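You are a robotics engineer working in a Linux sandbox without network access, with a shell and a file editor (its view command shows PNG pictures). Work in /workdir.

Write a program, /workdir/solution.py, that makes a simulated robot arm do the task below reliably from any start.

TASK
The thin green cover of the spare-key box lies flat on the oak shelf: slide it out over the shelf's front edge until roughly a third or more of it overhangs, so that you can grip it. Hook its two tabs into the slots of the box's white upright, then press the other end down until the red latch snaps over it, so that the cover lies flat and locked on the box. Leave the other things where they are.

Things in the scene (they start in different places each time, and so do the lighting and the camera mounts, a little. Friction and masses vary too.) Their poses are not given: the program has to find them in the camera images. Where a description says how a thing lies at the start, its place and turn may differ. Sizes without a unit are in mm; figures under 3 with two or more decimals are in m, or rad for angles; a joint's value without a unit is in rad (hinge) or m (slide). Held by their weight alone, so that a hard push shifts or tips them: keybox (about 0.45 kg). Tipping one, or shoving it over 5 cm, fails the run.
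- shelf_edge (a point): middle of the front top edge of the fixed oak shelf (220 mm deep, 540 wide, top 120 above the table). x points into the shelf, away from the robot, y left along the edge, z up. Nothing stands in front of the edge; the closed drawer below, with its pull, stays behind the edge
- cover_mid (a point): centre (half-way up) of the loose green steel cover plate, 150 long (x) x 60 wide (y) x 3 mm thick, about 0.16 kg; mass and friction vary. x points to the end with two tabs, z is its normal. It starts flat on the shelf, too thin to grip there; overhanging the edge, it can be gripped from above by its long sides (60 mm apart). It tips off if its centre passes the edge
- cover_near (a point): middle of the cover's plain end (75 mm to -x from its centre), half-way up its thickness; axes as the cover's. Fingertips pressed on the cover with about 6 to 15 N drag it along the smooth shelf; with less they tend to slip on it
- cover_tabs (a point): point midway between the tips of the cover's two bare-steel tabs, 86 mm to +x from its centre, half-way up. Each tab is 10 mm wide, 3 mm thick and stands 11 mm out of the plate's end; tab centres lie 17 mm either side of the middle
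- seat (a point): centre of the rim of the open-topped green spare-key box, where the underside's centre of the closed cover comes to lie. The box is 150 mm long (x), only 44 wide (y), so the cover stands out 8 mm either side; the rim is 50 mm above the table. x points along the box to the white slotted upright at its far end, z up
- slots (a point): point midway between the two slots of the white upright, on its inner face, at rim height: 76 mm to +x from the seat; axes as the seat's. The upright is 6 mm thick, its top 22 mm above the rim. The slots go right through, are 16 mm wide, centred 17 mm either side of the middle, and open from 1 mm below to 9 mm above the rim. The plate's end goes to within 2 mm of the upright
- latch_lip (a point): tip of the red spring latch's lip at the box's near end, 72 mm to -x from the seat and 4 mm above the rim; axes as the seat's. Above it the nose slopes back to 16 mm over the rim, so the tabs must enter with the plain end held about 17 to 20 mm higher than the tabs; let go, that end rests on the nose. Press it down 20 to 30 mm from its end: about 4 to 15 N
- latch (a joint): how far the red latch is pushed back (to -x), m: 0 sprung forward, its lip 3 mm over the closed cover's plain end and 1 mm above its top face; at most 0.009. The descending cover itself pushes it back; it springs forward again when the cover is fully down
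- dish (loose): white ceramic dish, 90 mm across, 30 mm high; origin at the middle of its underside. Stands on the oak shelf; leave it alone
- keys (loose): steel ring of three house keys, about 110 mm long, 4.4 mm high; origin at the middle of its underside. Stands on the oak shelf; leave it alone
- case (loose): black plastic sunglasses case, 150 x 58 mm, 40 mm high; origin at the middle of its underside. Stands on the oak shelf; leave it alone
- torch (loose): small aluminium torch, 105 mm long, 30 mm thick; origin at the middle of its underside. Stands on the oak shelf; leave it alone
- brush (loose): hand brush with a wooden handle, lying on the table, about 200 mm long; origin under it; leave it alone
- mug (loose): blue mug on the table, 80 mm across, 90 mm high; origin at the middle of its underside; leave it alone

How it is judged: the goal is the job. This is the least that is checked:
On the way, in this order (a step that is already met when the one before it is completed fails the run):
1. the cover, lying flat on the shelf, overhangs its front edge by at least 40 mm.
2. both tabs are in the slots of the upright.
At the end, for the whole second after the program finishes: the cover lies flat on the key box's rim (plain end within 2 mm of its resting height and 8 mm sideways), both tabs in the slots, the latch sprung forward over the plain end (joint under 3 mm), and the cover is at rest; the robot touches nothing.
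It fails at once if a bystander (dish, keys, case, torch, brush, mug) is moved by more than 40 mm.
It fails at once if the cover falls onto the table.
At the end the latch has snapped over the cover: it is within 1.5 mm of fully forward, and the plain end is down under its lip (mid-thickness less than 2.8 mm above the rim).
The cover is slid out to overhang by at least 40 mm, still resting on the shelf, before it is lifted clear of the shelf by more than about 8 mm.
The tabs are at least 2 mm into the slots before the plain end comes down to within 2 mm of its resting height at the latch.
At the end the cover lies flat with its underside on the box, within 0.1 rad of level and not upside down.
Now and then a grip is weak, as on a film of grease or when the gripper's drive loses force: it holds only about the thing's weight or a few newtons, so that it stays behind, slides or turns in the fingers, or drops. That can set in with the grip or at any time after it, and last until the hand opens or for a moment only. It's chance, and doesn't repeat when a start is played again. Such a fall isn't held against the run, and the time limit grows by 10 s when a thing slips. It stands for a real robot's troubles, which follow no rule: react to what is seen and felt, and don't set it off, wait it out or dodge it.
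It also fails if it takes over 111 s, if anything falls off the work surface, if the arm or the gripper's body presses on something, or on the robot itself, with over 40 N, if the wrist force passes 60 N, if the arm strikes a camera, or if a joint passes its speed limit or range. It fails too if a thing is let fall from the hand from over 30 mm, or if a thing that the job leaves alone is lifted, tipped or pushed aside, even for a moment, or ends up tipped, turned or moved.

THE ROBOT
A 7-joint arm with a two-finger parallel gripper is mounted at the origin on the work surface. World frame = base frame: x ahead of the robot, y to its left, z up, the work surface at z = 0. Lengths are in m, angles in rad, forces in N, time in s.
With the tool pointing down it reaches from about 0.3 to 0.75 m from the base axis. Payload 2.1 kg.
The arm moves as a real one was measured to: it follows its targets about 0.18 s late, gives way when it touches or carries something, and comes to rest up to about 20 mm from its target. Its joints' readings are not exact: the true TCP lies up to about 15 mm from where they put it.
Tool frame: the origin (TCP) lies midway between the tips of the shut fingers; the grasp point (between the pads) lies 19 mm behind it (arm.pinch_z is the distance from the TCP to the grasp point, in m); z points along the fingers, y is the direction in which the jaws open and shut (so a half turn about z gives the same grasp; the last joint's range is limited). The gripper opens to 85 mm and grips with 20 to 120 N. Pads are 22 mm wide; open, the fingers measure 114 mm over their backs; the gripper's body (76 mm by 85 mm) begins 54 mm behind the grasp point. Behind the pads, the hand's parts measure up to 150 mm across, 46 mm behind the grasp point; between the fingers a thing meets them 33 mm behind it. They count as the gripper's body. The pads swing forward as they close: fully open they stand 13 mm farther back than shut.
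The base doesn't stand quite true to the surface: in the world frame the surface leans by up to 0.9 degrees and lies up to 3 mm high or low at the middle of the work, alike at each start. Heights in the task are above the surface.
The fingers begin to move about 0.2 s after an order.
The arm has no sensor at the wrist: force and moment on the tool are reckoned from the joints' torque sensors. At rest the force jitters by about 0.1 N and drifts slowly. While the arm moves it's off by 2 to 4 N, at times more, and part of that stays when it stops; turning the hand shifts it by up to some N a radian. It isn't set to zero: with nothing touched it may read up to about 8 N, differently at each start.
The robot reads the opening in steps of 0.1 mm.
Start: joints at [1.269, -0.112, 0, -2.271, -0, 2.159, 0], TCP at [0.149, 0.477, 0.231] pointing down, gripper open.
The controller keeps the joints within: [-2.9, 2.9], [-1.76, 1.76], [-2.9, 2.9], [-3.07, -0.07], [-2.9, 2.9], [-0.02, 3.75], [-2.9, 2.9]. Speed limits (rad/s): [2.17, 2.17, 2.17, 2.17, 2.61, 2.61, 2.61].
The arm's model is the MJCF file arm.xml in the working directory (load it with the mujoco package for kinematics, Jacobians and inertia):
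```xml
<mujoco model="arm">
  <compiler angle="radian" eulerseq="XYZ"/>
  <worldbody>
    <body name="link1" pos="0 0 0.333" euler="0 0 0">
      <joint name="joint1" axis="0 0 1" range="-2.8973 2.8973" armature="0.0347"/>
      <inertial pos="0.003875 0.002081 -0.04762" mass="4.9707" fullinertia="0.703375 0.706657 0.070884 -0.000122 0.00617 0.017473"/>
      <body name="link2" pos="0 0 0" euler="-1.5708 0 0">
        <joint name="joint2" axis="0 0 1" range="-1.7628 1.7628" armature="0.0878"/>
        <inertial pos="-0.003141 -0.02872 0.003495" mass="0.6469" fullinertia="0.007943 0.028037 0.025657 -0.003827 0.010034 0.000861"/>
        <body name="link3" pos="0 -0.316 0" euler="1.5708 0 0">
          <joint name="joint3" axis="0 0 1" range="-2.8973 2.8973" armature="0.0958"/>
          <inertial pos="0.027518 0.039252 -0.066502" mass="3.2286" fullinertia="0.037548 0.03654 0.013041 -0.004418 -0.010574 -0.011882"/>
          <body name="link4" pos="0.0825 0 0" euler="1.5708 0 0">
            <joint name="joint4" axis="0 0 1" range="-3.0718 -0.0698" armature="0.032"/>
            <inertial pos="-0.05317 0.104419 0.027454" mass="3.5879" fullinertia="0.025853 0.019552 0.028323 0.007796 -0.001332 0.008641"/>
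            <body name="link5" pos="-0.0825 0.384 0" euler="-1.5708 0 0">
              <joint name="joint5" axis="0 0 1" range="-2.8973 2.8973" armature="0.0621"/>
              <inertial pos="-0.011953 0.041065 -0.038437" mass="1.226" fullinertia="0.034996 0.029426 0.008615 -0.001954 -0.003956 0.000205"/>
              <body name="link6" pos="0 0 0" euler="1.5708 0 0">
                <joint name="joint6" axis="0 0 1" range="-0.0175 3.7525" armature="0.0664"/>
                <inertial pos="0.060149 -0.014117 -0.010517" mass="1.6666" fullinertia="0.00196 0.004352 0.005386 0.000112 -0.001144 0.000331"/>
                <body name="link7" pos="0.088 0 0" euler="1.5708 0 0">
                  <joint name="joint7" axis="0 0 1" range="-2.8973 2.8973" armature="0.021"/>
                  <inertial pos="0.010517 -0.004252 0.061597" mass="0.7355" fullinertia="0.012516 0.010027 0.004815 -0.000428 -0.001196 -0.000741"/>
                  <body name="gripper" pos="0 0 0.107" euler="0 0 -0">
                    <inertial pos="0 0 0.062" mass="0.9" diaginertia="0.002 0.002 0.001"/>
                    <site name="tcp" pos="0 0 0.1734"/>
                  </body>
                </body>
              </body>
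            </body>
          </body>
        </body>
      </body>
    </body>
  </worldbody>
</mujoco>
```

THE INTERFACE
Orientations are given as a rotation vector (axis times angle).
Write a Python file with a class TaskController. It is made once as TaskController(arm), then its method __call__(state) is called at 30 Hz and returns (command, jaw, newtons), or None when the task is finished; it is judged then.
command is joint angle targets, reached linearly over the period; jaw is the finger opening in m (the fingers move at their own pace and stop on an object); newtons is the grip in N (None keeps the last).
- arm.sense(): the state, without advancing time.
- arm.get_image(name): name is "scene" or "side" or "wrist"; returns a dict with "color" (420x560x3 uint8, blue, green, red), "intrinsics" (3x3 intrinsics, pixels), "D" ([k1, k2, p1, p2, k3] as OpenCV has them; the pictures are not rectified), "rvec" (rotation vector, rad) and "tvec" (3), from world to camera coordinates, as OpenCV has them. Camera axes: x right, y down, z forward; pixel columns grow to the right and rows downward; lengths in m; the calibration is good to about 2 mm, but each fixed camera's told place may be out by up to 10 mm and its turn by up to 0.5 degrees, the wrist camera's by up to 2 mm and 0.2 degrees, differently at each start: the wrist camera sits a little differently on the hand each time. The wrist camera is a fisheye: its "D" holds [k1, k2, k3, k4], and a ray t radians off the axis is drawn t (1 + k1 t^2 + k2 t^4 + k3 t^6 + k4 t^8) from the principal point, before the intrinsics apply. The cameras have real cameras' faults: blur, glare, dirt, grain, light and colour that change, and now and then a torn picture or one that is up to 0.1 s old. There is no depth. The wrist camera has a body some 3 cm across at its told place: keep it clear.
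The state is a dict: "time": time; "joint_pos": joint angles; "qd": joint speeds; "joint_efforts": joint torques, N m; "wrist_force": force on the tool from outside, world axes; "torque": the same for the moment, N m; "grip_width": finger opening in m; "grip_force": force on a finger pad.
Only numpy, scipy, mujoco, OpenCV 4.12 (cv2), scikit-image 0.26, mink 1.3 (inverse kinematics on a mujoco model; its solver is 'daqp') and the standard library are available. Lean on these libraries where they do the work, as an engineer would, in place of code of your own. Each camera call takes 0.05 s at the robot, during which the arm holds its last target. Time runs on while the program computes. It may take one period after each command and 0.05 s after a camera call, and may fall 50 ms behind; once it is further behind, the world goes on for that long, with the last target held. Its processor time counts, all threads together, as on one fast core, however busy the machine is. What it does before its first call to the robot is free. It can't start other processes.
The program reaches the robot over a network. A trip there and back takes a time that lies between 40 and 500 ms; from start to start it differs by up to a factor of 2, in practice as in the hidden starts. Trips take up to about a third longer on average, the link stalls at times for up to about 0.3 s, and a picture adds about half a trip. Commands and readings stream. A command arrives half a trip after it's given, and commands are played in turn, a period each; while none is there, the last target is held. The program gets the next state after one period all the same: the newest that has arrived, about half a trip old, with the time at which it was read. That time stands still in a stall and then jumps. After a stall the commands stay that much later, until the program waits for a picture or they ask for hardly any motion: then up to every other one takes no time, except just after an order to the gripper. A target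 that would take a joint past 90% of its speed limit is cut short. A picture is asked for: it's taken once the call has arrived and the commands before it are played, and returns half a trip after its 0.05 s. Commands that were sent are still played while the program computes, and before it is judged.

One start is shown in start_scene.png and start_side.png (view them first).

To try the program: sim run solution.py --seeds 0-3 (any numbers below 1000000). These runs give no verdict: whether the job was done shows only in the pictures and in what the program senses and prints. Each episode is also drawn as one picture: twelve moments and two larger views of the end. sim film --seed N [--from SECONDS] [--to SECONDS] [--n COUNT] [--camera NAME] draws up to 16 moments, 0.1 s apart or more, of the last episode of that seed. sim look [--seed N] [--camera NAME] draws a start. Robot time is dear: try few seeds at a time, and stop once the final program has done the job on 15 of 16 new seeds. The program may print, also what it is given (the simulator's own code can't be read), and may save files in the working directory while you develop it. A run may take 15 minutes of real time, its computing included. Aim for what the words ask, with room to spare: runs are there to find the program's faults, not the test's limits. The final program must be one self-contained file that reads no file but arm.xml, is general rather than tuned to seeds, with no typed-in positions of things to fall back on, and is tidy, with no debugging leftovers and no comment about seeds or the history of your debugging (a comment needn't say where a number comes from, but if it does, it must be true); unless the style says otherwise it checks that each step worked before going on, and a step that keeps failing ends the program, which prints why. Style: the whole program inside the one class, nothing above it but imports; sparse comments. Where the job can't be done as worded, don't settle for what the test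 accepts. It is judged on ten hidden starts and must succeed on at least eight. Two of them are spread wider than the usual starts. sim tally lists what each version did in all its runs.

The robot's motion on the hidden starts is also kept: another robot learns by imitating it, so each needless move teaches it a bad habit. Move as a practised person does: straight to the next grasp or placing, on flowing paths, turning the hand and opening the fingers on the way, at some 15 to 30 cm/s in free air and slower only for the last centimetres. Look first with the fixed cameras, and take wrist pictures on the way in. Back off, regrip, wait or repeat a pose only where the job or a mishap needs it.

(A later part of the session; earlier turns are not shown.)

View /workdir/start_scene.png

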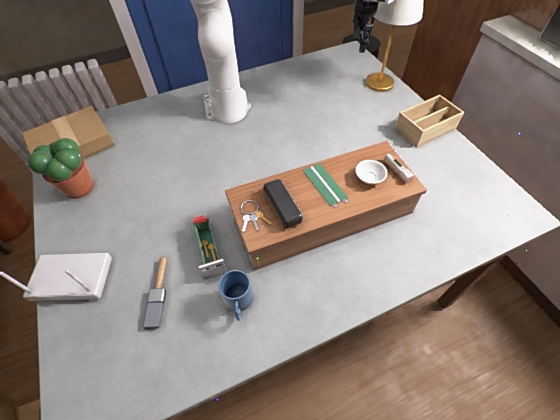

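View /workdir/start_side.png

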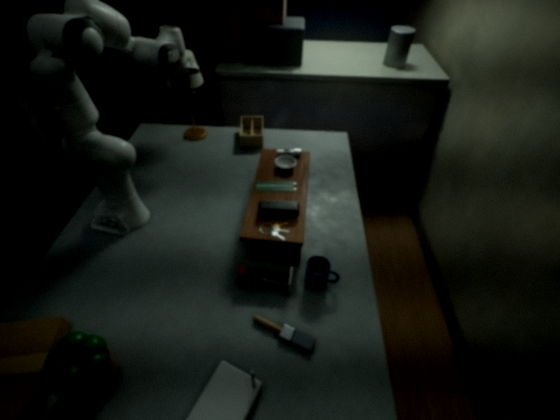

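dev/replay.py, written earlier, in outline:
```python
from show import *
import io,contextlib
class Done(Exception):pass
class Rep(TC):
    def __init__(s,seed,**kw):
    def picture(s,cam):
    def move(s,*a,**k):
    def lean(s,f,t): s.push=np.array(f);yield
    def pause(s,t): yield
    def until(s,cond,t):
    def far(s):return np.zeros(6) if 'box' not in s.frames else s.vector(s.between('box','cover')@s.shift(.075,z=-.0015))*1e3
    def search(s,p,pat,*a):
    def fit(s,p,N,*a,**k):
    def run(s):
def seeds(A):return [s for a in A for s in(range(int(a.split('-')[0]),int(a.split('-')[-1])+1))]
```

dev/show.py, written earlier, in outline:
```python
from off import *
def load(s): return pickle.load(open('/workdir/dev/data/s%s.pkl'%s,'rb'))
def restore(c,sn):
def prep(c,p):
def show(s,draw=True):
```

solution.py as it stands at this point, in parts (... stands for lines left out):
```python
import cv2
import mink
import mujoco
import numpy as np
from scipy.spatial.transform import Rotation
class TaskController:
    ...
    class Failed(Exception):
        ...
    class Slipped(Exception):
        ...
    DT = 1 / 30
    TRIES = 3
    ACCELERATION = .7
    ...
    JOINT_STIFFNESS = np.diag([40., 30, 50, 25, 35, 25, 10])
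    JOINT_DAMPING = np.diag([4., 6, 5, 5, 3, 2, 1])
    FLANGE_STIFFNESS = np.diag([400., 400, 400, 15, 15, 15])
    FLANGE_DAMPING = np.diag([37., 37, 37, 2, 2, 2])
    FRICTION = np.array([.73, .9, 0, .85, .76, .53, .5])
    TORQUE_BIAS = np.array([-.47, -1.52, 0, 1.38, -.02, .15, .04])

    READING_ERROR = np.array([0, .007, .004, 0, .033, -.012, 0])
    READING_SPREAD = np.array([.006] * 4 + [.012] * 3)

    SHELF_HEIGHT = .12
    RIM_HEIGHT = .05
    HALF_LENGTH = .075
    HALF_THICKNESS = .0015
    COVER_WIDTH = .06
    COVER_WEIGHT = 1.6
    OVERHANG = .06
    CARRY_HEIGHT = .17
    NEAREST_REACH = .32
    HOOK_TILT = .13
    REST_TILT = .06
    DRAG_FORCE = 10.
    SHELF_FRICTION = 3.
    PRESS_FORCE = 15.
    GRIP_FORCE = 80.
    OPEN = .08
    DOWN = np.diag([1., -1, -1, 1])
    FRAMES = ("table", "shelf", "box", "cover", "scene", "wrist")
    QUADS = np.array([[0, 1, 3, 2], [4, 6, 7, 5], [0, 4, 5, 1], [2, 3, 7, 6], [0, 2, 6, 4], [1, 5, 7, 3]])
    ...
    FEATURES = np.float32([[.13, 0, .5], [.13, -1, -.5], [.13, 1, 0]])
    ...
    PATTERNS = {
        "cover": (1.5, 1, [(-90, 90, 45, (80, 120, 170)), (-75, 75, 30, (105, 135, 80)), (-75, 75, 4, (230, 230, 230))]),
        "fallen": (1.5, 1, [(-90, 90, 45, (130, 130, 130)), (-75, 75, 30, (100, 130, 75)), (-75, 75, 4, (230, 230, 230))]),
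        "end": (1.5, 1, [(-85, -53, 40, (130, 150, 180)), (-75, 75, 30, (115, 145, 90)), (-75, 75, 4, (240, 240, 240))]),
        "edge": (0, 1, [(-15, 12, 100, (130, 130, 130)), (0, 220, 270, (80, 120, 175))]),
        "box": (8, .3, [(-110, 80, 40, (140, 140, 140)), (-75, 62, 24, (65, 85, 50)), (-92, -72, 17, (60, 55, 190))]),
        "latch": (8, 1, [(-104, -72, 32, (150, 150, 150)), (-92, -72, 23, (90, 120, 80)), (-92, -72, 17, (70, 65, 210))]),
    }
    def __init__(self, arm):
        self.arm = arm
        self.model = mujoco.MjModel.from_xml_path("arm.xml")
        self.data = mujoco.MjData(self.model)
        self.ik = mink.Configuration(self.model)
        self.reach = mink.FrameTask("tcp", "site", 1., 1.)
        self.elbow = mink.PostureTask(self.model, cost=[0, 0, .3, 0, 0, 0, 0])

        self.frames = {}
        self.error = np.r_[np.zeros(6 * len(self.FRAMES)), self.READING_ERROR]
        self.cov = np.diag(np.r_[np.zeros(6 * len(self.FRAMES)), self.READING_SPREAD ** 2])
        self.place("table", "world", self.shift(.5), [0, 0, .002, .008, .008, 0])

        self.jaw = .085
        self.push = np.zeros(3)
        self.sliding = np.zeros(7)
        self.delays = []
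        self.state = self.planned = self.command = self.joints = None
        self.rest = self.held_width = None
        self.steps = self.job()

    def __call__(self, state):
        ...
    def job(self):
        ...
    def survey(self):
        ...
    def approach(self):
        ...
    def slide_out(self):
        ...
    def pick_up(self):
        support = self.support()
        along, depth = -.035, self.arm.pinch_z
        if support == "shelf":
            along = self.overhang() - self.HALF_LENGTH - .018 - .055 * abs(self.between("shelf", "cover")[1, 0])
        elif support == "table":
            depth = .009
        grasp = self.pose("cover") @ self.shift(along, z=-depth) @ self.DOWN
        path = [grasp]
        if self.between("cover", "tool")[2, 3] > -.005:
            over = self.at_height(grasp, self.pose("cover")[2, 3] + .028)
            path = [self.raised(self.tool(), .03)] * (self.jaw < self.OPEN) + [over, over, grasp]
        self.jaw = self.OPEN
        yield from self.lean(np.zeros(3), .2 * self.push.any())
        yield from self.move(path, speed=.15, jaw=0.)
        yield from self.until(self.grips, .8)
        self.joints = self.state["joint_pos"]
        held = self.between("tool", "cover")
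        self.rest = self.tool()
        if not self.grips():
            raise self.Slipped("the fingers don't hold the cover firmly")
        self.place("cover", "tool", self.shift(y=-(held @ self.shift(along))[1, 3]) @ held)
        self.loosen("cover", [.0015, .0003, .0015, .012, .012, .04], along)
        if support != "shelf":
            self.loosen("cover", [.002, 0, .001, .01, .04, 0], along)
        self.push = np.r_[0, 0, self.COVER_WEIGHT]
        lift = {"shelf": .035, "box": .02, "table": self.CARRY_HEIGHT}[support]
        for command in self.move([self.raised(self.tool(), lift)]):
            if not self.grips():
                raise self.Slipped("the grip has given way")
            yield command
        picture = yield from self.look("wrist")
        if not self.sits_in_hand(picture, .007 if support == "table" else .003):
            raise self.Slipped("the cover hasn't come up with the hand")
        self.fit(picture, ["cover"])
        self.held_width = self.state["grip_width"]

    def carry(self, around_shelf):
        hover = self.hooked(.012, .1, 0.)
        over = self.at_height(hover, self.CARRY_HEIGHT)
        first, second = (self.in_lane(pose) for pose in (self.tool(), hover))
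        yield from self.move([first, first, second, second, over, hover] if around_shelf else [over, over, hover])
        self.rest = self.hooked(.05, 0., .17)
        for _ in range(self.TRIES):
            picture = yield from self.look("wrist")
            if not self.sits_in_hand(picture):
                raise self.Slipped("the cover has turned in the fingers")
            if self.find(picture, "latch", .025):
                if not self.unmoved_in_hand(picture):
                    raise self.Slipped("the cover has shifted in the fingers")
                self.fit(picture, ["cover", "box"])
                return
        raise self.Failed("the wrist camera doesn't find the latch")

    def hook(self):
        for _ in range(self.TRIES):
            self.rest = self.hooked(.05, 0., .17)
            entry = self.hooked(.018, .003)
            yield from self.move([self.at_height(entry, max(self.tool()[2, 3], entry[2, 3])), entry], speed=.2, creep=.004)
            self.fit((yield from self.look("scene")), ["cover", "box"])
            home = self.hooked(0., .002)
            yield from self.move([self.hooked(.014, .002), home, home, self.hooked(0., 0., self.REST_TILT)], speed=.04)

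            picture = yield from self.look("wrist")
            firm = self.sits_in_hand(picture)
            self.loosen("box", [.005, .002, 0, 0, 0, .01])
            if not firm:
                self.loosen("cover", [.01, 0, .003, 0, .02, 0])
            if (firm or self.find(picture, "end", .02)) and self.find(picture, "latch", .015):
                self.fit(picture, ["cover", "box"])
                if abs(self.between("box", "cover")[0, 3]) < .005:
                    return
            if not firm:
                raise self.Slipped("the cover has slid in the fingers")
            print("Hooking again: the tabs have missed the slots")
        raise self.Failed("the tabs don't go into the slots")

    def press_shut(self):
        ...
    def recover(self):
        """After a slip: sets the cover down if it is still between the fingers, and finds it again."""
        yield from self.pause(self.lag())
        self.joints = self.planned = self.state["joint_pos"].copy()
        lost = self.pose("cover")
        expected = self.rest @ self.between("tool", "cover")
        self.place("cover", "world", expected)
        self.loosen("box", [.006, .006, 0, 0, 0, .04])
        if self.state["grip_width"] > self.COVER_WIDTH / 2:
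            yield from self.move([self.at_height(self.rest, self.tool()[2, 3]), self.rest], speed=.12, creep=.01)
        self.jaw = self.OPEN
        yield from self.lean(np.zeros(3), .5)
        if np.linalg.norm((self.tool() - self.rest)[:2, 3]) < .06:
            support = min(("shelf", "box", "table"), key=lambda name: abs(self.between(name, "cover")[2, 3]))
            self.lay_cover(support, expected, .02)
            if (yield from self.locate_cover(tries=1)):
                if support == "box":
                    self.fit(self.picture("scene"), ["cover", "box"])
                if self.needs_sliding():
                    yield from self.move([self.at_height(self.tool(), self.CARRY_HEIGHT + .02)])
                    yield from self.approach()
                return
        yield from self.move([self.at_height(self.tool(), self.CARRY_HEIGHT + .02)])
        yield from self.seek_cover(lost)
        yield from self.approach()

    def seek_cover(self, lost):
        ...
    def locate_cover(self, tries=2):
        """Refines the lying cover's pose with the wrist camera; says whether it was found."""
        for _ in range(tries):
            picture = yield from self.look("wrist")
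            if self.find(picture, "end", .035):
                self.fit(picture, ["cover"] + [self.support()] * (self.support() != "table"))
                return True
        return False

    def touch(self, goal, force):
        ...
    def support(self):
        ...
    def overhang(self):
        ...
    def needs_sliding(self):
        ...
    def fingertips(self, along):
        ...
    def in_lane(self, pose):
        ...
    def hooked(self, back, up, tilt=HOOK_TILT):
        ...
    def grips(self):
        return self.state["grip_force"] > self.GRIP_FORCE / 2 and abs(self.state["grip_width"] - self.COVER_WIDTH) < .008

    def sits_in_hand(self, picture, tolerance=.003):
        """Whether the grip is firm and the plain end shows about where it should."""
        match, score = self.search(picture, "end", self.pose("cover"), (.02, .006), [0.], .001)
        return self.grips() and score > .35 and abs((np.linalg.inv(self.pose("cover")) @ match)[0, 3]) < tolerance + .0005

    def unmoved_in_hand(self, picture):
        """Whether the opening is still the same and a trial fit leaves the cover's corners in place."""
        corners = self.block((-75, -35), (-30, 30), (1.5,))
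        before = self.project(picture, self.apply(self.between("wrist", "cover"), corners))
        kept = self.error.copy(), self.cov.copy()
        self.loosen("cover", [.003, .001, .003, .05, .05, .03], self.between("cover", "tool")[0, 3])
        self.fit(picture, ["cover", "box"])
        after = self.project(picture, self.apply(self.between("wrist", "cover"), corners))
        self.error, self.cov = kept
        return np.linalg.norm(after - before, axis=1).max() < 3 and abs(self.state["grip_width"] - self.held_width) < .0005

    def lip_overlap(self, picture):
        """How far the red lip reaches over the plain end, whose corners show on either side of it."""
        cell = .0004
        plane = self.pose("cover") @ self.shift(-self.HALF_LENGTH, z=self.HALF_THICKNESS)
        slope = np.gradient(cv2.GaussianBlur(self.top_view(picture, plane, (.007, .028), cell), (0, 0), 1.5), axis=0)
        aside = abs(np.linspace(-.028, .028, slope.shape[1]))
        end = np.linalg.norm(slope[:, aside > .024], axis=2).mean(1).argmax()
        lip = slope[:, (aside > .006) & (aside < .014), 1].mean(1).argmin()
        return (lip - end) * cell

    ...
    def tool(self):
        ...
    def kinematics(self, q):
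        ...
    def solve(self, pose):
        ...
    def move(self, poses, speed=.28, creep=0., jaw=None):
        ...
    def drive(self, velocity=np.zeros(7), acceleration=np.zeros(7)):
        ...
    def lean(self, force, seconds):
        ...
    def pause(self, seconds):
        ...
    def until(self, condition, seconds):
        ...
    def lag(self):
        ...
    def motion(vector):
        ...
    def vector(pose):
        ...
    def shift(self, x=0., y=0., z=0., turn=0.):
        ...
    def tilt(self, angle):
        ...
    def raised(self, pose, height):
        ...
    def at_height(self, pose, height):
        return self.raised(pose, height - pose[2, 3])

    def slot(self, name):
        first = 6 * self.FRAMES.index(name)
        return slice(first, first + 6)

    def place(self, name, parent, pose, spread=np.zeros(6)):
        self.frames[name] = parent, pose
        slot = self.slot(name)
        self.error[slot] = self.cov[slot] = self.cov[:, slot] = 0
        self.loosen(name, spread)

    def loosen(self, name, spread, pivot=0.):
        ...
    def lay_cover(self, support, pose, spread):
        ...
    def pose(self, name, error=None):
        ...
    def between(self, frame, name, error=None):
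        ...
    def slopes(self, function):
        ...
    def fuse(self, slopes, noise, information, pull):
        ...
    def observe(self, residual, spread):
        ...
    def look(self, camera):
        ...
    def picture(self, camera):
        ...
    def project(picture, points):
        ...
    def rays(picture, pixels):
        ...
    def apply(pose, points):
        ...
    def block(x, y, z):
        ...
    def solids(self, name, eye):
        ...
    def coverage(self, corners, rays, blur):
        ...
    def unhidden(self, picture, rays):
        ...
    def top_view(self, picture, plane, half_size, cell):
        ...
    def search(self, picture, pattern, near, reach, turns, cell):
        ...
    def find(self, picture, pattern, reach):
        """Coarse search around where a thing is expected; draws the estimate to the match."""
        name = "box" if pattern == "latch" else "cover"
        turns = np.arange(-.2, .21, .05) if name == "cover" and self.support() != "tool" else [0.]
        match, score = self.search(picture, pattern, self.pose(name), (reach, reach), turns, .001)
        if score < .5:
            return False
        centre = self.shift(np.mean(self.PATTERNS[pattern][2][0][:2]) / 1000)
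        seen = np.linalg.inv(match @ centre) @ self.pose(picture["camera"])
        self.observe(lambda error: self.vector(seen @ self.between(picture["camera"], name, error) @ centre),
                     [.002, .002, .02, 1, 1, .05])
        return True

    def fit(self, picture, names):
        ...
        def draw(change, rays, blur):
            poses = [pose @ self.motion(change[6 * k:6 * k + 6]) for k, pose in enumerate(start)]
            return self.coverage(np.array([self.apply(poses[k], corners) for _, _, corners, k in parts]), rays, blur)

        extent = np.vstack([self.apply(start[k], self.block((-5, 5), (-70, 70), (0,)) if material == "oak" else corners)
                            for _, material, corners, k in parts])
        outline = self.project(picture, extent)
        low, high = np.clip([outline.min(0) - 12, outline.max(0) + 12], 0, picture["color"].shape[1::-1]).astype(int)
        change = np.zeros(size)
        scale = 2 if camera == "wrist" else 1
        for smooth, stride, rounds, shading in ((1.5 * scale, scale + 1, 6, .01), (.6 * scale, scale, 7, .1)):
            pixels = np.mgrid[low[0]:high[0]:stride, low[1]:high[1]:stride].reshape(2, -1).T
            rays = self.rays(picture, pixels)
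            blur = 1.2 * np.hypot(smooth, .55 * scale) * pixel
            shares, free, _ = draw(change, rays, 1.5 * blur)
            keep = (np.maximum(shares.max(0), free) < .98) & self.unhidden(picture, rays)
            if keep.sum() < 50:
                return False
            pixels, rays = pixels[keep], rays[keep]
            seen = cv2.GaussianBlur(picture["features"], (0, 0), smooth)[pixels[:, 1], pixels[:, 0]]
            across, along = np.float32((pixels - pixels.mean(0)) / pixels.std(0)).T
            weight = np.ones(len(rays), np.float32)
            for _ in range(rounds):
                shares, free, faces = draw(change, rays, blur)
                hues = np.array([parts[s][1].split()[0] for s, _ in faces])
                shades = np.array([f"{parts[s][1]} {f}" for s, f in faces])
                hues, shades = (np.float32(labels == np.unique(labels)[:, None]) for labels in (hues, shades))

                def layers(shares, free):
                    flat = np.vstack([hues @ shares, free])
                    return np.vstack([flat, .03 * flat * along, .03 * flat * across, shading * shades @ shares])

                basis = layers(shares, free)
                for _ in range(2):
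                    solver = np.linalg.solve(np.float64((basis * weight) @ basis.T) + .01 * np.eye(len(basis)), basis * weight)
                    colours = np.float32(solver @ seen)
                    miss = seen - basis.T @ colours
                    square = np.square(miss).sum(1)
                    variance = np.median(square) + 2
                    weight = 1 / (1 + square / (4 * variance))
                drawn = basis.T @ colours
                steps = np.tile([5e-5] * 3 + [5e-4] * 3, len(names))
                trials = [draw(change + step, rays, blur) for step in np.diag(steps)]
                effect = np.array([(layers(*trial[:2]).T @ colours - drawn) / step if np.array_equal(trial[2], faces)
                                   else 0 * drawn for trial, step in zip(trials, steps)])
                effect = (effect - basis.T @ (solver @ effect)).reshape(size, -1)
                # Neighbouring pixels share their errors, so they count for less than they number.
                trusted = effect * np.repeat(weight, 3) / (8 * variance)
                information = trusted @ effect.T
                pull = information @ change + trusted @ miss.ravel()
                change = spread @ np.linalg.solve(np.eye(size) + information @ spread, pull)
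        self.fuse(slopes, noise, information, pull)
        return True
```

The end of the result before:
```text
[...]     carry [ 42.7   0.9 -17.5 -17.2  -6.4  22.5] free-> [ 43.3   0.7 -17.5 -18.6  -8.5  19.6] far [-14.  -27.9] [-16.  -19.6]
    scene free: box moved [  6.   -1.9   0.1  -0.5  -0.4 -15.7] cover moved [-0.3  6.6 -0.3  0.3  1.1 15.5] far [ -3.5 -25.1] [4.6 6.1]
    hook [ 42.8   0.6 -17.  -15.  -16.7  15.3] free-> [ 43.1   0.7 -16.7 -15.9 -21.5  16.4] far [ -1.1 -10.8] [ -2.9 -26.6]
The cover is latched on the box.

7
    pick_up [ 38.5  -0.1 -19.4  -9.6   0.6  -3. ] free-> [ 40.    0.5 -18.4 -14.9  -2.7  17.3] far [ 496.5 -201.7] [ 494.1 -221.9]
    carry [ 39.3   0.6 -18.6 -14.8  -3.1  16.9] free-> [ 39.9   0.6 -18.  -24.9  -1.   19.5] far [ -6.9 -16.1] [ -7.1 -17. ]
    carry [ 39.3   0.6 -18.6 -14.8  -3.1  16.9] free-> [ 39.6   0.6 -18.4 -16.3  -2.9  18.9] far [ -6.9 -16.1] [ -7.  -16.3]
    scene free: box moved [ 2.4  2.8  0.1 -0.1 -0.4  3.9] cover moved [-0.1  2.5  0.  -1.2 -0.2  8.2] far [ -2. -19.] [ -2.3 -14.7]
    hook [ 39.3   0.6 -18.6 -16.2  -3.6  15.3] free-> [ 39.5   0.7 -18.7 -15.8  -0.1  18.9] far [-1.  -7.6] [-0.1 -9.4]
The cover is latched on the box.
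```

```bash
cd /workdir/dev && export OMP_NUM_THREADS=1 && cat > pn.py <<'E'
from replay import *
np.set_printoptions(precision=1)
class R2(Rep):
    def unmoved_in_hand(s,p):
        n=len(s.out);r=super().unmoved_in_hand(p);del s.out[n:];return r
    def carry(s,*a,**k):
        s.cov[-7:,-7:]+=np.diag(np.square(s.PN));s.dq0=s.error[-7:].copy()
        yield from super().carry(*a,**k)
for PN in([0]*7,[.006,0,0,0,0,0,.01],[0,0,0,0,0,0,.015],[.004]*4+[.008,.008,.012]):
    E=[]
    for sd in seeds(sys.argv[1:]):
        r=R2(sd,PN=np.array(PN)).run()
        h=[o for o in r.out if o['where']=='hook' and o['cam']=='scene'];w=[o for o in r.out if o['where']=='hook' and o['cam']=='wrist']
        pr=[l for l in r.log if l['where'].startswith('press') and l['grip_force']>4 and l['grip_width']<.01];dz=np.nan
        if pr:r.joints=pr[-1]['joint_pos'];dz=r.between('box','tool')[2,3]*1e3-3
        E.append(np.r_[h[0]['b'][1:3],h[0]['a'][1:3],w[0]['a'][:3],dz,(h[0]['err'][-7:]-r.dq0)*1e3])
    E=np.array(E);print(PN);print(E,'\n',E.mean(0),'\n',E.std(0))
E
python pn.py 120 128 130 135 143 10 4 6 7
```

```text
[0, 0, 0, 0, 0, 0, 0]
[[  0.6   3.4   1.5   3.4  69.7   0.6   2.6  -0.8  -1.1   1.4  -0.5   1.3  -6.5   2.3  -1.5]
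 [  0.6   3.6   3.2   2.8  74.8   2.1  -0.5  -4.3  -3.3   3.5  -1.3   0.8  -7.9   5.5 -12.1]
 [  0.9   3.    2.6   1.7  74.    0.5  -0.8  -1.8  -0.3   2.    0.1   2.5  -5.4   4.   -2.3]
 [  0.8   3.1   1.9   3.1  73.9   2.9  -1.5  -0.2  -1.6   2.2  -0.8   2.   -6.9   0.6  -2.5]
 [  0.6   3.9   3.    3.3  73.7   0.1  -1.7  -2.8   0.4   1.8   2.3   0.3  -5.5   1.5   1.5]
 [ -0.9   6.2   0.9   5.7  74.6   0.3   0.5  -2.1  -1.9   3.    0.3   2.3  -3.3   5.1  -7.1]
 [ -3.2   1.8  -1.3   2.   73.8  -2.2  -0.8  -1.3  -2.4   1.8   0.8   2.   -4.5   2.8  -2.3]
 [ -3.5   1.9   0.8  -0.3  74.7  -2.7  -0.2  -1.2  -1.9   4.4   3.1   8.5 -11.    9.5  -2. ]
 [ -2.    1.5  -0.5   1.8  74.6   0.2   0.   -2.4  -1.4   2.1  -0.7   1.8  -2.8   4.7  -6.9]] 
 [-0.7  3.2  1.3  2.6 73.8  0.2 -0.3 -1.9 -1.5  2.5  0.4  2.4 -6.   4.  -3.9] 
 [1.7 1.3 1.4 1.5 1.5 1.7 1.2 1.1 1.  0.9 1.4 2.3 2.4 2.5 3.8]
[0.006, 0, 0, 0, 0, 0, 0.01]
[[  0.2   3.5   1.5   3.4  69.7   0.6   2.7  -0.7  -3.    0.9  -0.1   0.2  -6.7   1.   -4.1]
 [  0.5   3.7   3.3   3.4  75.2   1.8   0.4  -3.8  -4.4   3.2  -1.5   0.2  -6.3   5.4 -20.7]
 [  0.3   3.6   2.6   2.   74.3   0.2  -0.4  -1.4  -1.6   1.8   0.1   1.9  -4.4   3.7  -6.5]
 [  0.8   3.2   2.    3.3  73.9   3.   -1.3  -0.1  -3.6   1.7  -0.2   0.9  -6.5   0.   -5.4]
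 [  0.3   3.9   3.    3.3  73.7   0.1  -1.6  -2.8   0.3   1.7   2.1   0.2  -4.8   1.5  -0.6]
 [ -0.8   6.4   1.    5.9  74.7   0.3   0.7  -1.9  -4.    2.5   0.1   1.3  -1.8   4.6 -14.6]
 [ -4.1   2.   -1.4   1.9  73.8  -2.2  -0.9  -1.1  -4.8   1.5   1.4   1.1  -5.3   2.1  -2. ]
 [ -3.8   2.7   1.    0.3  74.8  -2.6   0.3  -1.1  -6.2   3.6   3.3   6.5  -8.8   8.9 -14.5]
 [ -2.    1.7  -0.4   2.   74.6   0.2   0.2  -2.3  -2.3   1.7  -0.7   1.2  -1.7   4.4 -12.6]] 
 [-1.   3.4  1.4  2.9 73.8  0.1  0.  -1.7 -3.3  2.1  0.5  1.5 -5.2  3.5 -9. ] 
 [1.8 1.3 1.5 1.5 1.5 1.7 1.2 1.1 1.8 0.8 1.4 1.8 2.2 2.6 6.4]
[0, 0, 0, 0, 0, 0, 0.015]
[[  0.6   3.4   1.6   3.4  69.7   0.7   2.7  -0.8  -1.2   1.3  -0.7   1.2  -5.5   2.1  -4.6]
 [  0.9   3.5   3.2   3.3  75.1   1.9   0.1  -3.9  -3.6   3.1  -1.9   0.3  -5.6   5.6 -22.2]
 [  0.9   3.    2.7   2.   74.1   0.5  -0.6  -1.9  -0.6   1.8  -0.2   2.4  -3.6   3.7  -8.2]
 [  1.1   3.1   2.    3.3  73.9   3.1  -1.4  -0.2  -1.8   2.1  -0.9   1.9  -6.2   0.8  -5.9]
 [  0.6   3.8   2.7   3.   73.8   0.2  -2.   -3.    0.1   2.3   3.1   0.8  -6.6   3.   -2.6]
 [ -0.1   6.2   1.1   5.9  74.7   0.3   0.8  -1.8  -2.    2.7  -0.5   1.9  -0.6   5.3 -16.2]
 [ -4.1   1.8  -1.4   2.   73.8  -2.2  -0.8  -1.2  -2.5   1.8   0.9   2.   -4.5   3.   -1.8]
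 [ -2.4   2.    1.3   0.6  74.8  -2.5   0.5  -0.8  -2.6   3.9   2.    8.   -6.8   9.6 -18.8]
 [ -1.4   1.4  -0.3   1.9  74.7   0.2   0.1  -2.4  -1.7   1.8  -1.1   1.4  -0.8   4.7 -14.5]] 
 [ -0.4   3.1   1.4   2.8  73.8   0.2  -0.   -1.8  -1.8   2.3   0.1   2.2  -4.5   4.2 -10.5] 
 [1.7 1.3 1.4 1.4 1.5 1.7 1.3 1.1 1.  0.7 1.5 2.1 2.2 2.4 7.1]
[0.004, 0.004, 0.004, 0.004, 0.008, 0.008, 0.012]
[[  0.3   2.7   1.6   3.1  69.7   0.6   2.1  -1.   -1.2   1.6  -0.4  -1.1  -8.7   0.1  -1.4]
 [  0.7   3.1   3.7   3.6  75.    2.    0.4  -4.1  -4.3   2.9  -2.5  -2.6 -15.2  11.2 -17.2]
 [  0.5   3.7   2.9   2.3  74.2   0.3  -0.1  -1.9  -1.6   1.7  -1.1   0.5  -8.1   8.1  -6.4]
 [  1.    2.7   2.1   3.3  73.9   3.1  -1.5  -0.3  -1.8   2.   -0.8  -0.6 -11.2   0.2  -1.7]
 [  0.3   3.4   3.2   3.4  73.8   0.   -1.7  -3.1   0.    2.6   1.7  -0.9  -7.5   4.3   0.4]
 [ -0.4   6.2   1.3   6.   74.8   0.3   1.2  -1.5  -3.4   2.4  -1.8  -0.7  -6.3   9.4 -13.6]
 [ -4.2   2.1  -1.    2.5  73.9  -2.2  -0.3  -0.9  -3.8   0.6  -0.1  -0.6 -11.    6.3   0.1]
 [ -2.6   3.2   2.    2.1  74.4  -2.7   1.9   0.1  -5.5   2.   -1.    4.  -22.7  20.1 -12.4]
 [ -1.7   1.5  -0.1   2.3  74.5   0.    0.5  -2.1  -2.3   1.   -1.7  -0.6  -6.5   8.2 -11.1]] 
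 [ -0.7   3.2   1.7   3.2  73.8   0.2   0.3  -1.7  -2.6   1.9  -0.9  -0.3 -10.8   7.6  -7. ] 
 [1.7 1.2 1.4 1.1 1.5 1.7 1.3 1.3 1.6 0.7 1.2 1.7 5.  5.7 6.3]
```

```bash
cd /workdir/dev && export OMP_NUM_THREADS=1 && cat > pn.py <<'E'
from replay import *
np.set_printoptions(precision=1)
class R2(Rep):
    def unmoved_in_hand(s,p):
        n=len(s.out);r=super().unmoved_in_hand(p);del s.out[n:];return r
    def carry(s,*a,**k):
        r=s.RHO;s.dq0=s.error[-7:].copy();s.error[-7:]=s.MEAN+r*(s.error[-7:]-s.MEAN);s.cov[-7:]*=r;s.cov[:,-7:]*=r
        s.cov[-7:,-7:]+=np.diag(np.square(s.READING_SPREAD))*(1-r*r)
        yield from super().carry(*a,**k)
for RHO,MEAN in((.5,TC.READING_ERROR),(0,TC.READING_ERROR),(0,np.array([-.003,.01,.004,0,.022,-.005,-.008]))):
    E=[]
    for sd in seeds(sys.argv[1:]):
        r=R2(sd,RHO=RHO,MEAN=MEAN).run()
        h=[o for o in r.out if o['where']=='hook' and o['cam']=='scene'];w=[o for o in r.out if o['where']=='hook' and o['cam']=='wrist']
        pr=[l for l in r.log if l['where'].startswith('press') and l['grip_force']>4 and l['grip_width']<.01];dz=np.nan
        if pr:r.joints=pr[-1]['joint_pos'];dz=r.between('box','tool')[2,3]*1e3-3
        E.append(np.r_[(h[0]['a']-h[0]['b'])[:3],h[0]['a'][1:3],w[0]['a'][:3],dz,r.dq0*1e3,(r.error[-7:])*1e3])
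    E=np.array(E);print(RHO,MEAN*1e3);print(E[:,:9],'\n',E.mean(0),'\n',E.std(0))
E
python pn.py 120 128 130 135 143 10 4 6 7
```

```text
0.5 [  0.   7.   4.   0.  33. -12.   0.]
[[-0.1  1.4  0.4  1.6  3.1 69.7  0.7  2.1 -1.1]
 [-0.   2.6  0.9  4.1  3.6 74.8  2.   0.4 -3.7]
 [ 0.2  2.1 -1.2  3.   2.4 74.2  0.3 -0.  -1.9]
 [-0.   1.1  0.7  2.1  3.3 73.9  3.  -1.4 -0.2]
 [-0.3  2.7 -0.4  3.3  3.9 73.8  0.1 -1.2 -2.8]
 [ 0.3  1.6  0.   1.4  6.2 74.7  0.2  1.4 -1.4]
 [-0.3  3.1  0.3 -0.9  2.7 73.9 -2.2 -0.  -0.6]
 [ 0.2  3.9 -0.2  2.4  2.7 74.3 -2.9  2.6  0.1]
 [-0.1  1.4  0.7  0.   2.4 74.5  0.   0.7 -1.9]] 
 [ -0.    2.2   0.1   1.9   3.4  73.8   0.1   0.5  -1.5   0.4   7.7   5.    0.4  41.5 -24.    0.1  -2.3   8.9   3.4  -1.5  31.1  -7.8  -7.5] 
 [ 0.2  0.9  0.6  1.5  1.1  1.5  1.7  1.3  1.2  1.4  0.9  1.8  2.4  8.6 10.3  4.2  1.2  2.2  0.8  1.5  4.5  5.4  5.5]
0 [  0.   7.   4.   0.  33. -12.   0.]
[[-0.1  1.4  0.5  1.6  3.2 69.7  0.7  2.2 -1.1]
 [-0.2  2.1  1.3  4.4  3.7 74.8  1.9  0.5 -3.6]
 [ 0.3  1.9 -1.3  3.1  2.4 74.3  0.3  0.  -1.9]
 [-0.1  1.   0.7  2.1  3.3 73.9  2.8 -1.4 -0.1]
 [-0.4  2.4 -0.1  3.3  4.2 73.7 -0.2 -1.2 -2.7]
 [ 0.3  1.3 -0.   1.5  6.3 74.9  0.2  1.5 -1.4]
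 [-0.2  3.3 -0.  -0.9  3.1 73.7 -2.2  0.3 -0.3]
 [-0.1  3.   0.3  2.7  3.1 74.1 -2.1  2.5 -1.2]
 [-0.1  1.2  0.7  0.1  2.5 74.7  0.   0.8 -1.9]] 
 [ -0.1   2.    0.2   2.    3.5  73.7   0.1   0.6  -1.6   0.4   7.7   5.    0.4  41.5 -24.    0.1  -2.    7.9   3.3  -3.7  30.   -4.6  -5.4] 
 [ 0.2  0.8  0.7  1.5  1.1  1.5  1.5  1.3  1.   1.4  0.9  1.8  2.4  8.6 10.3  4.2  1.1  2.5  0.9  0.8  3.9  5.8  5.1]
0 [-3. 10.  4.  0. 22. -5. -8.]
[[-0.2  0.4  0.7  1.8  3.  69.9  0.7  2.4 -1.1]
 [-0.5  1.1  1.9  4.7  3.7 74.8  1.9  0.6 -3.7]
 [ 0.1  1.7 -1.   3.1  2.5 74.3  0.2  0.2 -1.9]
 [-0.2  0.   1.1  2.3  3.2 74.   3.1 -1.5 -0.4]
 [-0.4  0.8  0.7  3.9  4.  74.1  0.5 -0.9 -3.1]
 [ 0.1  0.4  0.3  1.7  6.4 74.7  0.2  1.7 -1.2]
 [-0.4  2.3  0.8 -0.7  2.8 74.  -2.2  0.2 -0.4]
 [-0.2  2.2  0.5  3.   3.5 74.2 -2.2  3.  -0.6]
 [-0.3  0.3  1.1  0.3  2.4 74.8  0.   0.8 -1.9]] 
 [ -0.2   1.    0.7   2.2   3.5  73.9   0.2   0.7  -1.6   0.4   7.7   5.    0.4  41.5 -24.    0.1  -4.5   9.7   3.6  -3.4  27.3  -1.7  -8.5] 
 [ 0.2  0.8  0.7  1.6  1.1  1.4  1.6  1.4  1.1  1.4  0.9  1.8  2.4  8.6 10.3  4.2  1.2  2.5  0.8  0.8  3.6  5.8  4.3]
```

```bash
cd /workdir/dev && export OMP_NUM_THREADS=1 && cat > um.py <<'E'
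from show import *
from replay import seeds
np.set_printoptions(precision=1)
for s in seeds(sys.argv[1:]):
    log,ev=load(s);c=TC(Fake());seen=True
    for e in ev:
        if e['kind']=='picture':
            p=prep(c,e['pic']);k=e['after']['k'];where=log[k-1]['where'].split('/')[0] if k else '';seen=False
            if where=='pick_up':w0=e['after']['state']['grip_width']
        if e['kind']=='fit' and where=='carry' and not seen:
            seen=True;o=[]
            for loose in([.003,.001,.003,.05,.05,.03],[.003,.001,0,0,.05,.03],[.003,.001,0,0,0,.03]):
                restore(c,e['before']);sl=c.slot('cover');c.cov[sl]=0;c.cov[:,sl]=0
                corners=c.block((-75,-35),(-30,30),(1.5,));b=c.project(p,c.apply(c.between('wrist','cover'),corners))
                c.loosen('cover',loose,c.between('cover','tool')[0,3]);c.fit(p,['cover','box'])
                a=c.project(p,c.apply(c.between('wrist','cover'),corners));o.append(np.linalg.norm(a-b,axis=1))
            print(s,'dw %.2f'%((c.state['grip_width']-w0)*1e3),*o)
E
python um.py 105 119 120 128 130 135 143 146 10 11 12 4 6 7
```

```text
105 dw -0.73 [1.9 0.5 7.8 3.6] [2.  1.9 2.6 2.9] [1.9 1.8 1.8 1.6]
119 dw 0.00 [2.4 1.1 2.3 5.5] [1.  1.9 3.8 4.5] [1.  0.6 0.9 0.7]
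120 dw 0.00 [0.3 0.4 1.  0.4] [0.1 0.4 0.4 0.5] [0.2 0.  0.2 0.1]
128 dw 0.00 [1.  0.5 1.2 0.6] [0.5 0.5 0.6 0.3] [0.7 0.4 0.4 0.1]
130 dw 0.00 [1.1 1.  0.9 1. ] [0.9 0.8 0.9 1.1] [0.8 0.6 0.6 0.4]
135 dw 0.00 [1.2 0.4 2.5 1.8] [0.1 0.9 1.3 1.4] [1.  0.4 0.8 0.4]
143 dw 0.00 [0.8 0.4 0.9 1.3] [0.1 0.9 0.9 1.2] [0.4 0.3 0.3 0.3]
146 dw 0.00 [1.7 1.1 3.4 2.5] [2.1 2.2 2.2 2.2] [2.3 2.  1.9 1.8]
10 dw 0.00 [0.8 0.4 0.8 0.1] [0.5 0.1 0.4 0.3] [0.4 0.2 0.4 0.3]
12 dw -1.36 [3.7 1.8 7.4 1.4] [2.5 0.3 2.6 1.4] [2.6 0.3 2.5 1.4]
4 dw 0.00 [1.9 1.4 1.9 1.5] [2.1 1.1 1.8 1.3] [2.1 1.1 1.9 1.3]
6 dw 0.00 [0.9 1.4 0.6 0.9] [0.6 1.5 0.4 0.8] [0.6 1.6 0.5 1.4]
7 dw 0.00 [0.7 1.1 0.5 1. ] [0.7 1.3 0.6 1. ] [0.8 1.3 0.6 1.1]
```

```bash
cd /workdir/dev && export OMP_NUM_THREADS=1 && cat > um2.py <<'E'
from show import *
from replay import seeds
np.set_printoptions(precision=2)
for s in seeds(sys.argv[1:]):
    log,ev=load(s);c=TC(Fake());seen=True
    w=[(l['time'],l['grip_width']*1e3,l['grip_force'],l['where'].split('/')[0]) for l in log if l['where'].split('/')[0] in('carry','hook')]
    print(s,'widths',[(round(b[0],1),round(b[1],2),b[3]) for a,b in zip([(0,0)]+w,w) if abs(a[1]-b[1])>.01][:12])
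    for e in ev:
        if e['kind']=='picture':
            p=prep(c,e['pic']);k=e['after']['k'];where=log[k-1]['where'].split('/')[0] if k else ''
            if where in('carry',):
                restore(c,e['after']);par,nom=c.frames['cover'];a=c.between('cover','tool')[0,3];o=[]
                for th in(0,-.05,-.1,-.15,-.2,-.3):
                    c.frames['cover']=par,nom@c.shift(a)@c.tilt(th)@c.shift(-a)
                    m,sc=c.search(p,'end',c.pose('cover'),(.02,.006),[0.],.001);o.append('%.0f/%.2f'%((np.linalg.inv(c.pose('cover'))@m)[0,3]*1e3,sc))
                print('   ',o,c.between('cover','wrist')[:3,3])
E
python um2.py 105 119 120 128 130 135 143 146 12
```

```text
105 widths [(10.0, 56.8, 'carry'), (10.9, 56.28, 'carry'), (10.9, 56.07, 'carry'), (19.6, 56.91, 'hook')]
    ['0/0.70', '1/0.69', '1/0.69', '1/0.68', '2/0.68', '2/0.68'] [-0.08 -0.02  0.14]
119 widths [(9.6, 56.8, 'carry'), (9.9, 56.49, 'carry'), (18.0, 56.8, 'hook')]
    ['1/0.73', '1/0.72', '2/0.72', '2/0.72', '2/0.71', '3/0.71'] [-0.08 -0.02  0.14]
120 widths [(10.5, 56.8, 'carry')]
    ['1/0.77', '1/0.77', '2/0.76', '2/0.76', '2/0.75', '2/0.74'] [-0.07 -0.02  0.14]
128 widths [(9.8, 56.91, 'carry')]
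    ['0/0.67', '1/0.66', '1/0.66', '1/0.66', '2/0.66', '2/0.65'] [-0.08 -0.02  0.14]
130 widths [(10.0, 56.91, 'carry')]
    ['1/0.73', '1/0.72', '2/0.72', '2/0.72', '3/0.71', '3/0.71'] [-0.08 -0.02  0.14]
135 widths [(9.5, 56.8, 'carry')]
    ['1/0.56', '2/0.56', '2/0.55', '3/0.54', '3/0.54', '3/0.54'] [-0.08 -0.02  0.14]
143 widths [(9.7, 56.91, 'carry')]
    ['0/0.74', '1/0.74', '1/0.74', '1/0.73', '2/0.72', '2/0.72'] [-0.08 -0.02  0.14]
146 widths [(13.1, 56.8, 'carry'), (22.0, 56.91, 'hook')]
    ['2/0.64', '2/0.64', '3/0.64', '3/0.63', '3/0.63', '4/0.62'] [-0.08 -0.02  0.14]
12 widths [(14.8, 56.8, 'carry'), (16.6, 57.44, 'carry'), (16.6, 55.55, 'carry'), (16.7, 55.44, 'carry')]
    ['-0/0.51', '0/0.51', '-0/0.50', '0/0.50', '0/0.50', '0/0.49'] [-0.07 -0.02  0.14]
```

```bash
cd /workdir/dev && export OMP_NUM_THREADS=1 && cat > um3.py <<'E'
from show import *
from replay import seeds
np.set_printoptions(precision=0)
for s in seeds(sys.argv[1:]):
    log,ev=load(s);c=TC(Fake());seen=True
    for e in ev:
        if e['kind']=='picture':
            p=prep(c,e['pic']);k=e['after']['k'];where=log[k-1]['where'].split('/')[0] if k else '';seen=False
        if e['kind']=='fit' and where=='carry' and not seen:
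            seen=True;o=[]
            for th in(0,.1,.2,.3):
                restore(c,e['before']);sl=c.slot('cover');c.cov[sl]=0;c.cov[:,sl]=0
                par,nom=c.frames['cover'];a=c.between('cover','tool')[0,3]
                c.frames['cover']=par,nom@c.shift(a)@c.tilt(-th)@c.shift(-a);b=c.between('tool','cover')@c.shift(a)
                c.loosen('cover',[.002,.0005,.0003,.02,.1,.02],a);c.fit(p,['cover','box'])
                v=c.vector(np.linalg.inv(b)@c.between('tool','cover')@c.shift(a))*1e3;o.append(v[[0,3,4,5]])
            print(s,*o)
E
python um3.py 105 119 120 128 130 135 143 146 10 12 4 6 7
```

```text
105 [ -2.  44. 115.  14.] [ -2.  40. 194.   8.] [ -1.  36. 262.   1.] [ -1.  30. 323.  -5.]
119 [ -1. -31. 134.  11.] [ -1. -34. 224.  14.] [ -1. -36. 311.  17.] [ -1. -38. 394.  19.]
120 [-0.  5. 25.  2.] [ -0.   2. 119.   2.] [ -0.   0. 209.   1.] [  0.  -3. 299.   1.]
128 [-0. -0. 15. -1.] [ -0.  -7. 109.  -2.] [  0. -12. 201.  -3.] [  0. -18. 287.  -4.]
130 [  1.  -1. -37.  -4.] [ 1. -5. 55. -5.] [  1. -10. 144.  -6.] [  1. -14. 230.  -6.]
135 [-1. -2. 67.  5.] [ -0.  -4. 147.   3.] [ -0.  -7. 228.   1.] [ -0. -10. 299.  -1.]
143 [-0. -6. 41.  5.] [ -0. -10. 130.   5.] [ -0. -13. 216.   5.] [  0. -16. 299.   4.]
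146 [-1.  2. 22.  2.] [ -1.  -1. 111.   0.] [ -1.  -4. 193.  -2.] [ -1.  -8. 277.  -4.]
10 [  0.   1. -13.   0.] [ 0. -1. 75. -1.] [  0.  -4. 162.  -1.] [  1.  -7. 245.  -2.]
12 [ -1.  29.  28. -21.] [ -1.  26. 112. -26.] [ -1.  24. 193. -30.] [ -1.  21. 269. -35.]
4 [ -0.  -0.   3. -27.] [ -0.  -3.  91. -29.] [ -0.  -5. 177. -31.] [  0.  -8. 263. -32.]
6 [ 0. -5. 40. -8.] [  0.  -7. 127. -10.] [  1.  -9. 211. -11.] [  1. -12. 292. -13.]
7 [  0.  -6.   9. -16.] [  0.  -8.  94. -17.] [  0. -10. 183. -17.] [  1. -12. 264. -18.]
```

```bash
cd /workdir && cat dev/mishap_tail.py | tail -25; cp solution.py dev/sol_v7.py; python - <<'E'
s=open('solution.py').read()
def rep(a,b):
    global s
    assert s.count(a)==1,a
    s=s.replace(a,b)
rep("READING_ERROR = np.array([0, .007, .004, 0, .033, -.012, 0])","READING_ERROR = np.array([-.002, .009, .004, -.002, .03, -.008, -.005])")
rep("""        self.error = np.r_[np.zeros(6 * len(self.FRAMES)), self.READING_ERROR]
        self.cov = np.diag(np.r_[np.zeros(6 * len(self.FRAMES)), self.READING_SPREAD ** 2])
""","""        self.error = np.zeros(6 * len(self.FRAMES) + 7)
        self.cov = np.diag(self.error)
        self.reset_readings()
""")
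rep("""    def carry(self, around_shelf):
""","""    def carry(self, around_shelf):
        self.reset_readings()
""")
rep("""    def place(self, name, parent, pose, spread=np.zeros(6)):
""","""    def reset_readings(self):
        \"\"\"What was learnt about the joint readings' errors in one place doesn't hold in another.\"\"\"
        self.error[-7:] = self.READING_ERROR
        self.cov[-7:] = self.cov[:, -7:] = 0
        self.cov[-7:, -7:] = np.diag(self.READING_SPREAD ** 2)

    def place(self, name, parent, pose, spread):
""")
rep("""        self.place("cover", "tool", self.shift(y=-(held @ self.shift(along))[1, 3]) @ held)
""","""        self.place("cover", "tool", self.shift(y=-(held @ self.shift(along))[1, 3]) @ held, np.zeros(6))
""")
rep("""self.place("cover", "world", expected)""","""self.place("cover", "world", expected, np.zeros(6))""")
a=s.index("    def unmoved_in_hand");b=s.index("    def lip_overlap")
s=s[:a]+'''    def unmoved_in_hand(self, picture):
        """Whether the opening is still the same and a trial fit shows no droop."""
        held = self.between("cover", "tool")
        kept = self.error.copy(), self.cov.copy()
        self.loosen("cover", [.002, .0005, .0003, .02, .1, .02], held[0, 3])
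        self.fit(picture, ["cover", "box"])
        droop = self.vector(held @ self.between("tool", "cover"))[4]
        self.error, self.cov = kept
        return abs(droop) < .1 and abs(self.state["grip_width"] - self.held_width) < .00025

'''+s[b:]
rep("""            home = self.hooked(0., .002)
            yield from self.move([self.hooked(.014, .002), home, home, self.hooked(0., 0., self.REST_TILT)], speed=.04)
""","""            # The tabs slide in along the rim, which sets their height.
            home = self.hooked(0., 0.)
            yield from self.move([self.hooked(.016, -.001), home, home, self.hooked(0., 0., self.REST_TILT)], speed=.04)
""")
rep("[0, 3]) < .005:","[0, 3]) < .0035:")
rep("""                return False
            pixels, rays = pixels[keep]""","""                return
            pixels, rays = pixels[keep]""")
rep("""        self.fuse(slopes, noise, information, pull)
        return True
""","""        self.fuse(slopes, noise, information, pull)
""")
open('solution.py','w').write(s)
E
cd dev; export OMP_NUM_THREADS=1; python replay.py 105 119 120 128 130 135 143
```

```text
        while g is not None and hasattr(g,'gi_code'): names.append(g.gi_code.co_name);g=g.gi_yieldfrom
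        s.log.append(dict(st,cmd=np.array(r[0]),plan=s.planned.copy(),jaw=r[1],push=np.array(s.push),sliding=s.sliding.copy(),where='/'.join(names[1:])))
        return r
EXTRA=False
_Logged=TaskController
class TaskController(_Logged):
    "dev only: emulates a weak grip by holding the jaw just at the plate's width"
    def __init__(s,arm):
        super().__init__(arm);s.n=0;s.on=None;s.over=False
        s.plans=eval(open('/workdir/dev/mishap.txt').read());s.mis=None
    def __call__(s,st):
        r=super().__call__(st)
        if r is None:return None
        if s.mis is None:
            for i,p in enumerate(s.plans):
                try: os.close(os.open('/workdir/dev/data/claim%d'%i,os.O_CREAT|os.O_EXCL));s.mis=p;print('MISHAP',p);break
                except FileExistsError: pass
        where,after,width,dur=s.mis
        if s.log[-1]['where'].startswith(where) and s.support()=='tool':s.n+=1
        if s.on is None and s.n>after*30:s.on=len(s.log);print('onset',st['time'])
        if s.on is not None and not s.over:
            k=len(s.log)-s.on
            if r[1]>.06 or k>dur*30 or (k>8 and st['grip_force']==0):s.over=True
            else:return r[0],width,r[2]
        return r
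105 hand [ 35.7   0.3 -18.6   2.7  12.7  13.8] s[57.7  1.   3.6][-0.4  0.8 -0.3] w[75.2 -2.8 -1.4][-1.4 -1.9 -3. ] w[74.9 -1.6  0.7][-0.1 -1.6  0.7] Gripping again: the cover has 
119 hand [ 35.8  -0.  -16.   12.8  -7.6   4.5] s[54.5  0.3  3.2][-1.1  0.9  1.9] w[75.   0.2 -0.7][-1.6  0.1 -1.9] w[75.3  2.7 -0.2][ 0.3  2.7 -0.2] Gripping again: the cover has 
120 hand [ 36.3   0.4 -16.4  -8.5  -3.3  10.8] s[58.2  1.7  3.1][-0.1  1.   0.5] w[69.8  0.6  2.2][-3.5  0.5 -0.8] Hooking again: the tabs have m
128 hand [ 41.4   2.2 -16.4  -5.8 -12.6  55.4] s[59.2  4.4  3.6][-0.4  1.6  1.7] w[74.9  1.8  0.6][-1.2 -0.1 -0.3] w[75.1  3.   1.1][0.1 3.  1.1] The cover is latched on the bo
130 hand [ 41.4   1.4 -16.9  -5.4  -8.5  37.5] s[58.1  3.3  2.4][ 0.2  1.4 -1.1] w[74.3  0.3  0.1][-1.7 -0.6 -0.5] w[74.3  1.3  1.2][-0.7  1.3  1.2] The cover is latched on the bo
135 hand [ 42.4   0.2 -15.2  -5.4  -8.1   5.7] s[58.3  2.2  3.3][-0.1  0.5  0.8] w[74.1  3.  -1.3][-1.8  2.  -0.9] w[75.3  2.1  0.4][0.3 2.1 0.4] The cover is latched on the bo
143 hand [ 42.9   0.9 -16.6  -8.8  -8.   22.1] s[57.2  3.4  3.8][-0.4  2.2 -0. ] w[74.   0.1 -1.2][-1.7 -1.  -1.3] w[75.   1.   0.7][0.  1.  0.7] The cover is latched on the bo
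dq
 [[ -4.4   8.3   1.6  -3.4  28.2  -1.9 -14.6]
 [ -7.9   7.9  -1.   -7.   19.2  -2.5  -5.4]
 [ -3.3  11.9   3.3  -4.1  24.4 -14.1  -3. ]
 [ -3.6   6.6   4.3  -6.4  32.8  -2.  -11.5]
 [ -4.5   8.9   2.6  -5.1  34.2  -2.5 -12.4]
 [ -1.2  10.8   5.   -3.6  26.4  -7.2  -3.9]
 [ -3.2  14.2   2.8  -4.   31.1   2.5  -4.8]] 
mean [-4.   9.8  2.6 -4.8 28.  -4.  -7.9] sd [1.9 2.4 1.8 1.3 4.8 4.9 4.4] post [5.  4.4 4.8 5.  7.1 7.2 8.3]
table [  0.    0.    0.  -10.5   0.4   0. ] [0.  0.  0.7 4.6 5.8 0. ]
scene [-1.2  1.3 -0.5 -0.8 -0.4 -4.7] [2.2 3.5 2.6 2.7 2.3 1.7]
wrist [-1.   0.  -1.6 -0.2 -0.1 -0.1] [0.9 0.3 0.7 0.3 0.3 0.2]
```

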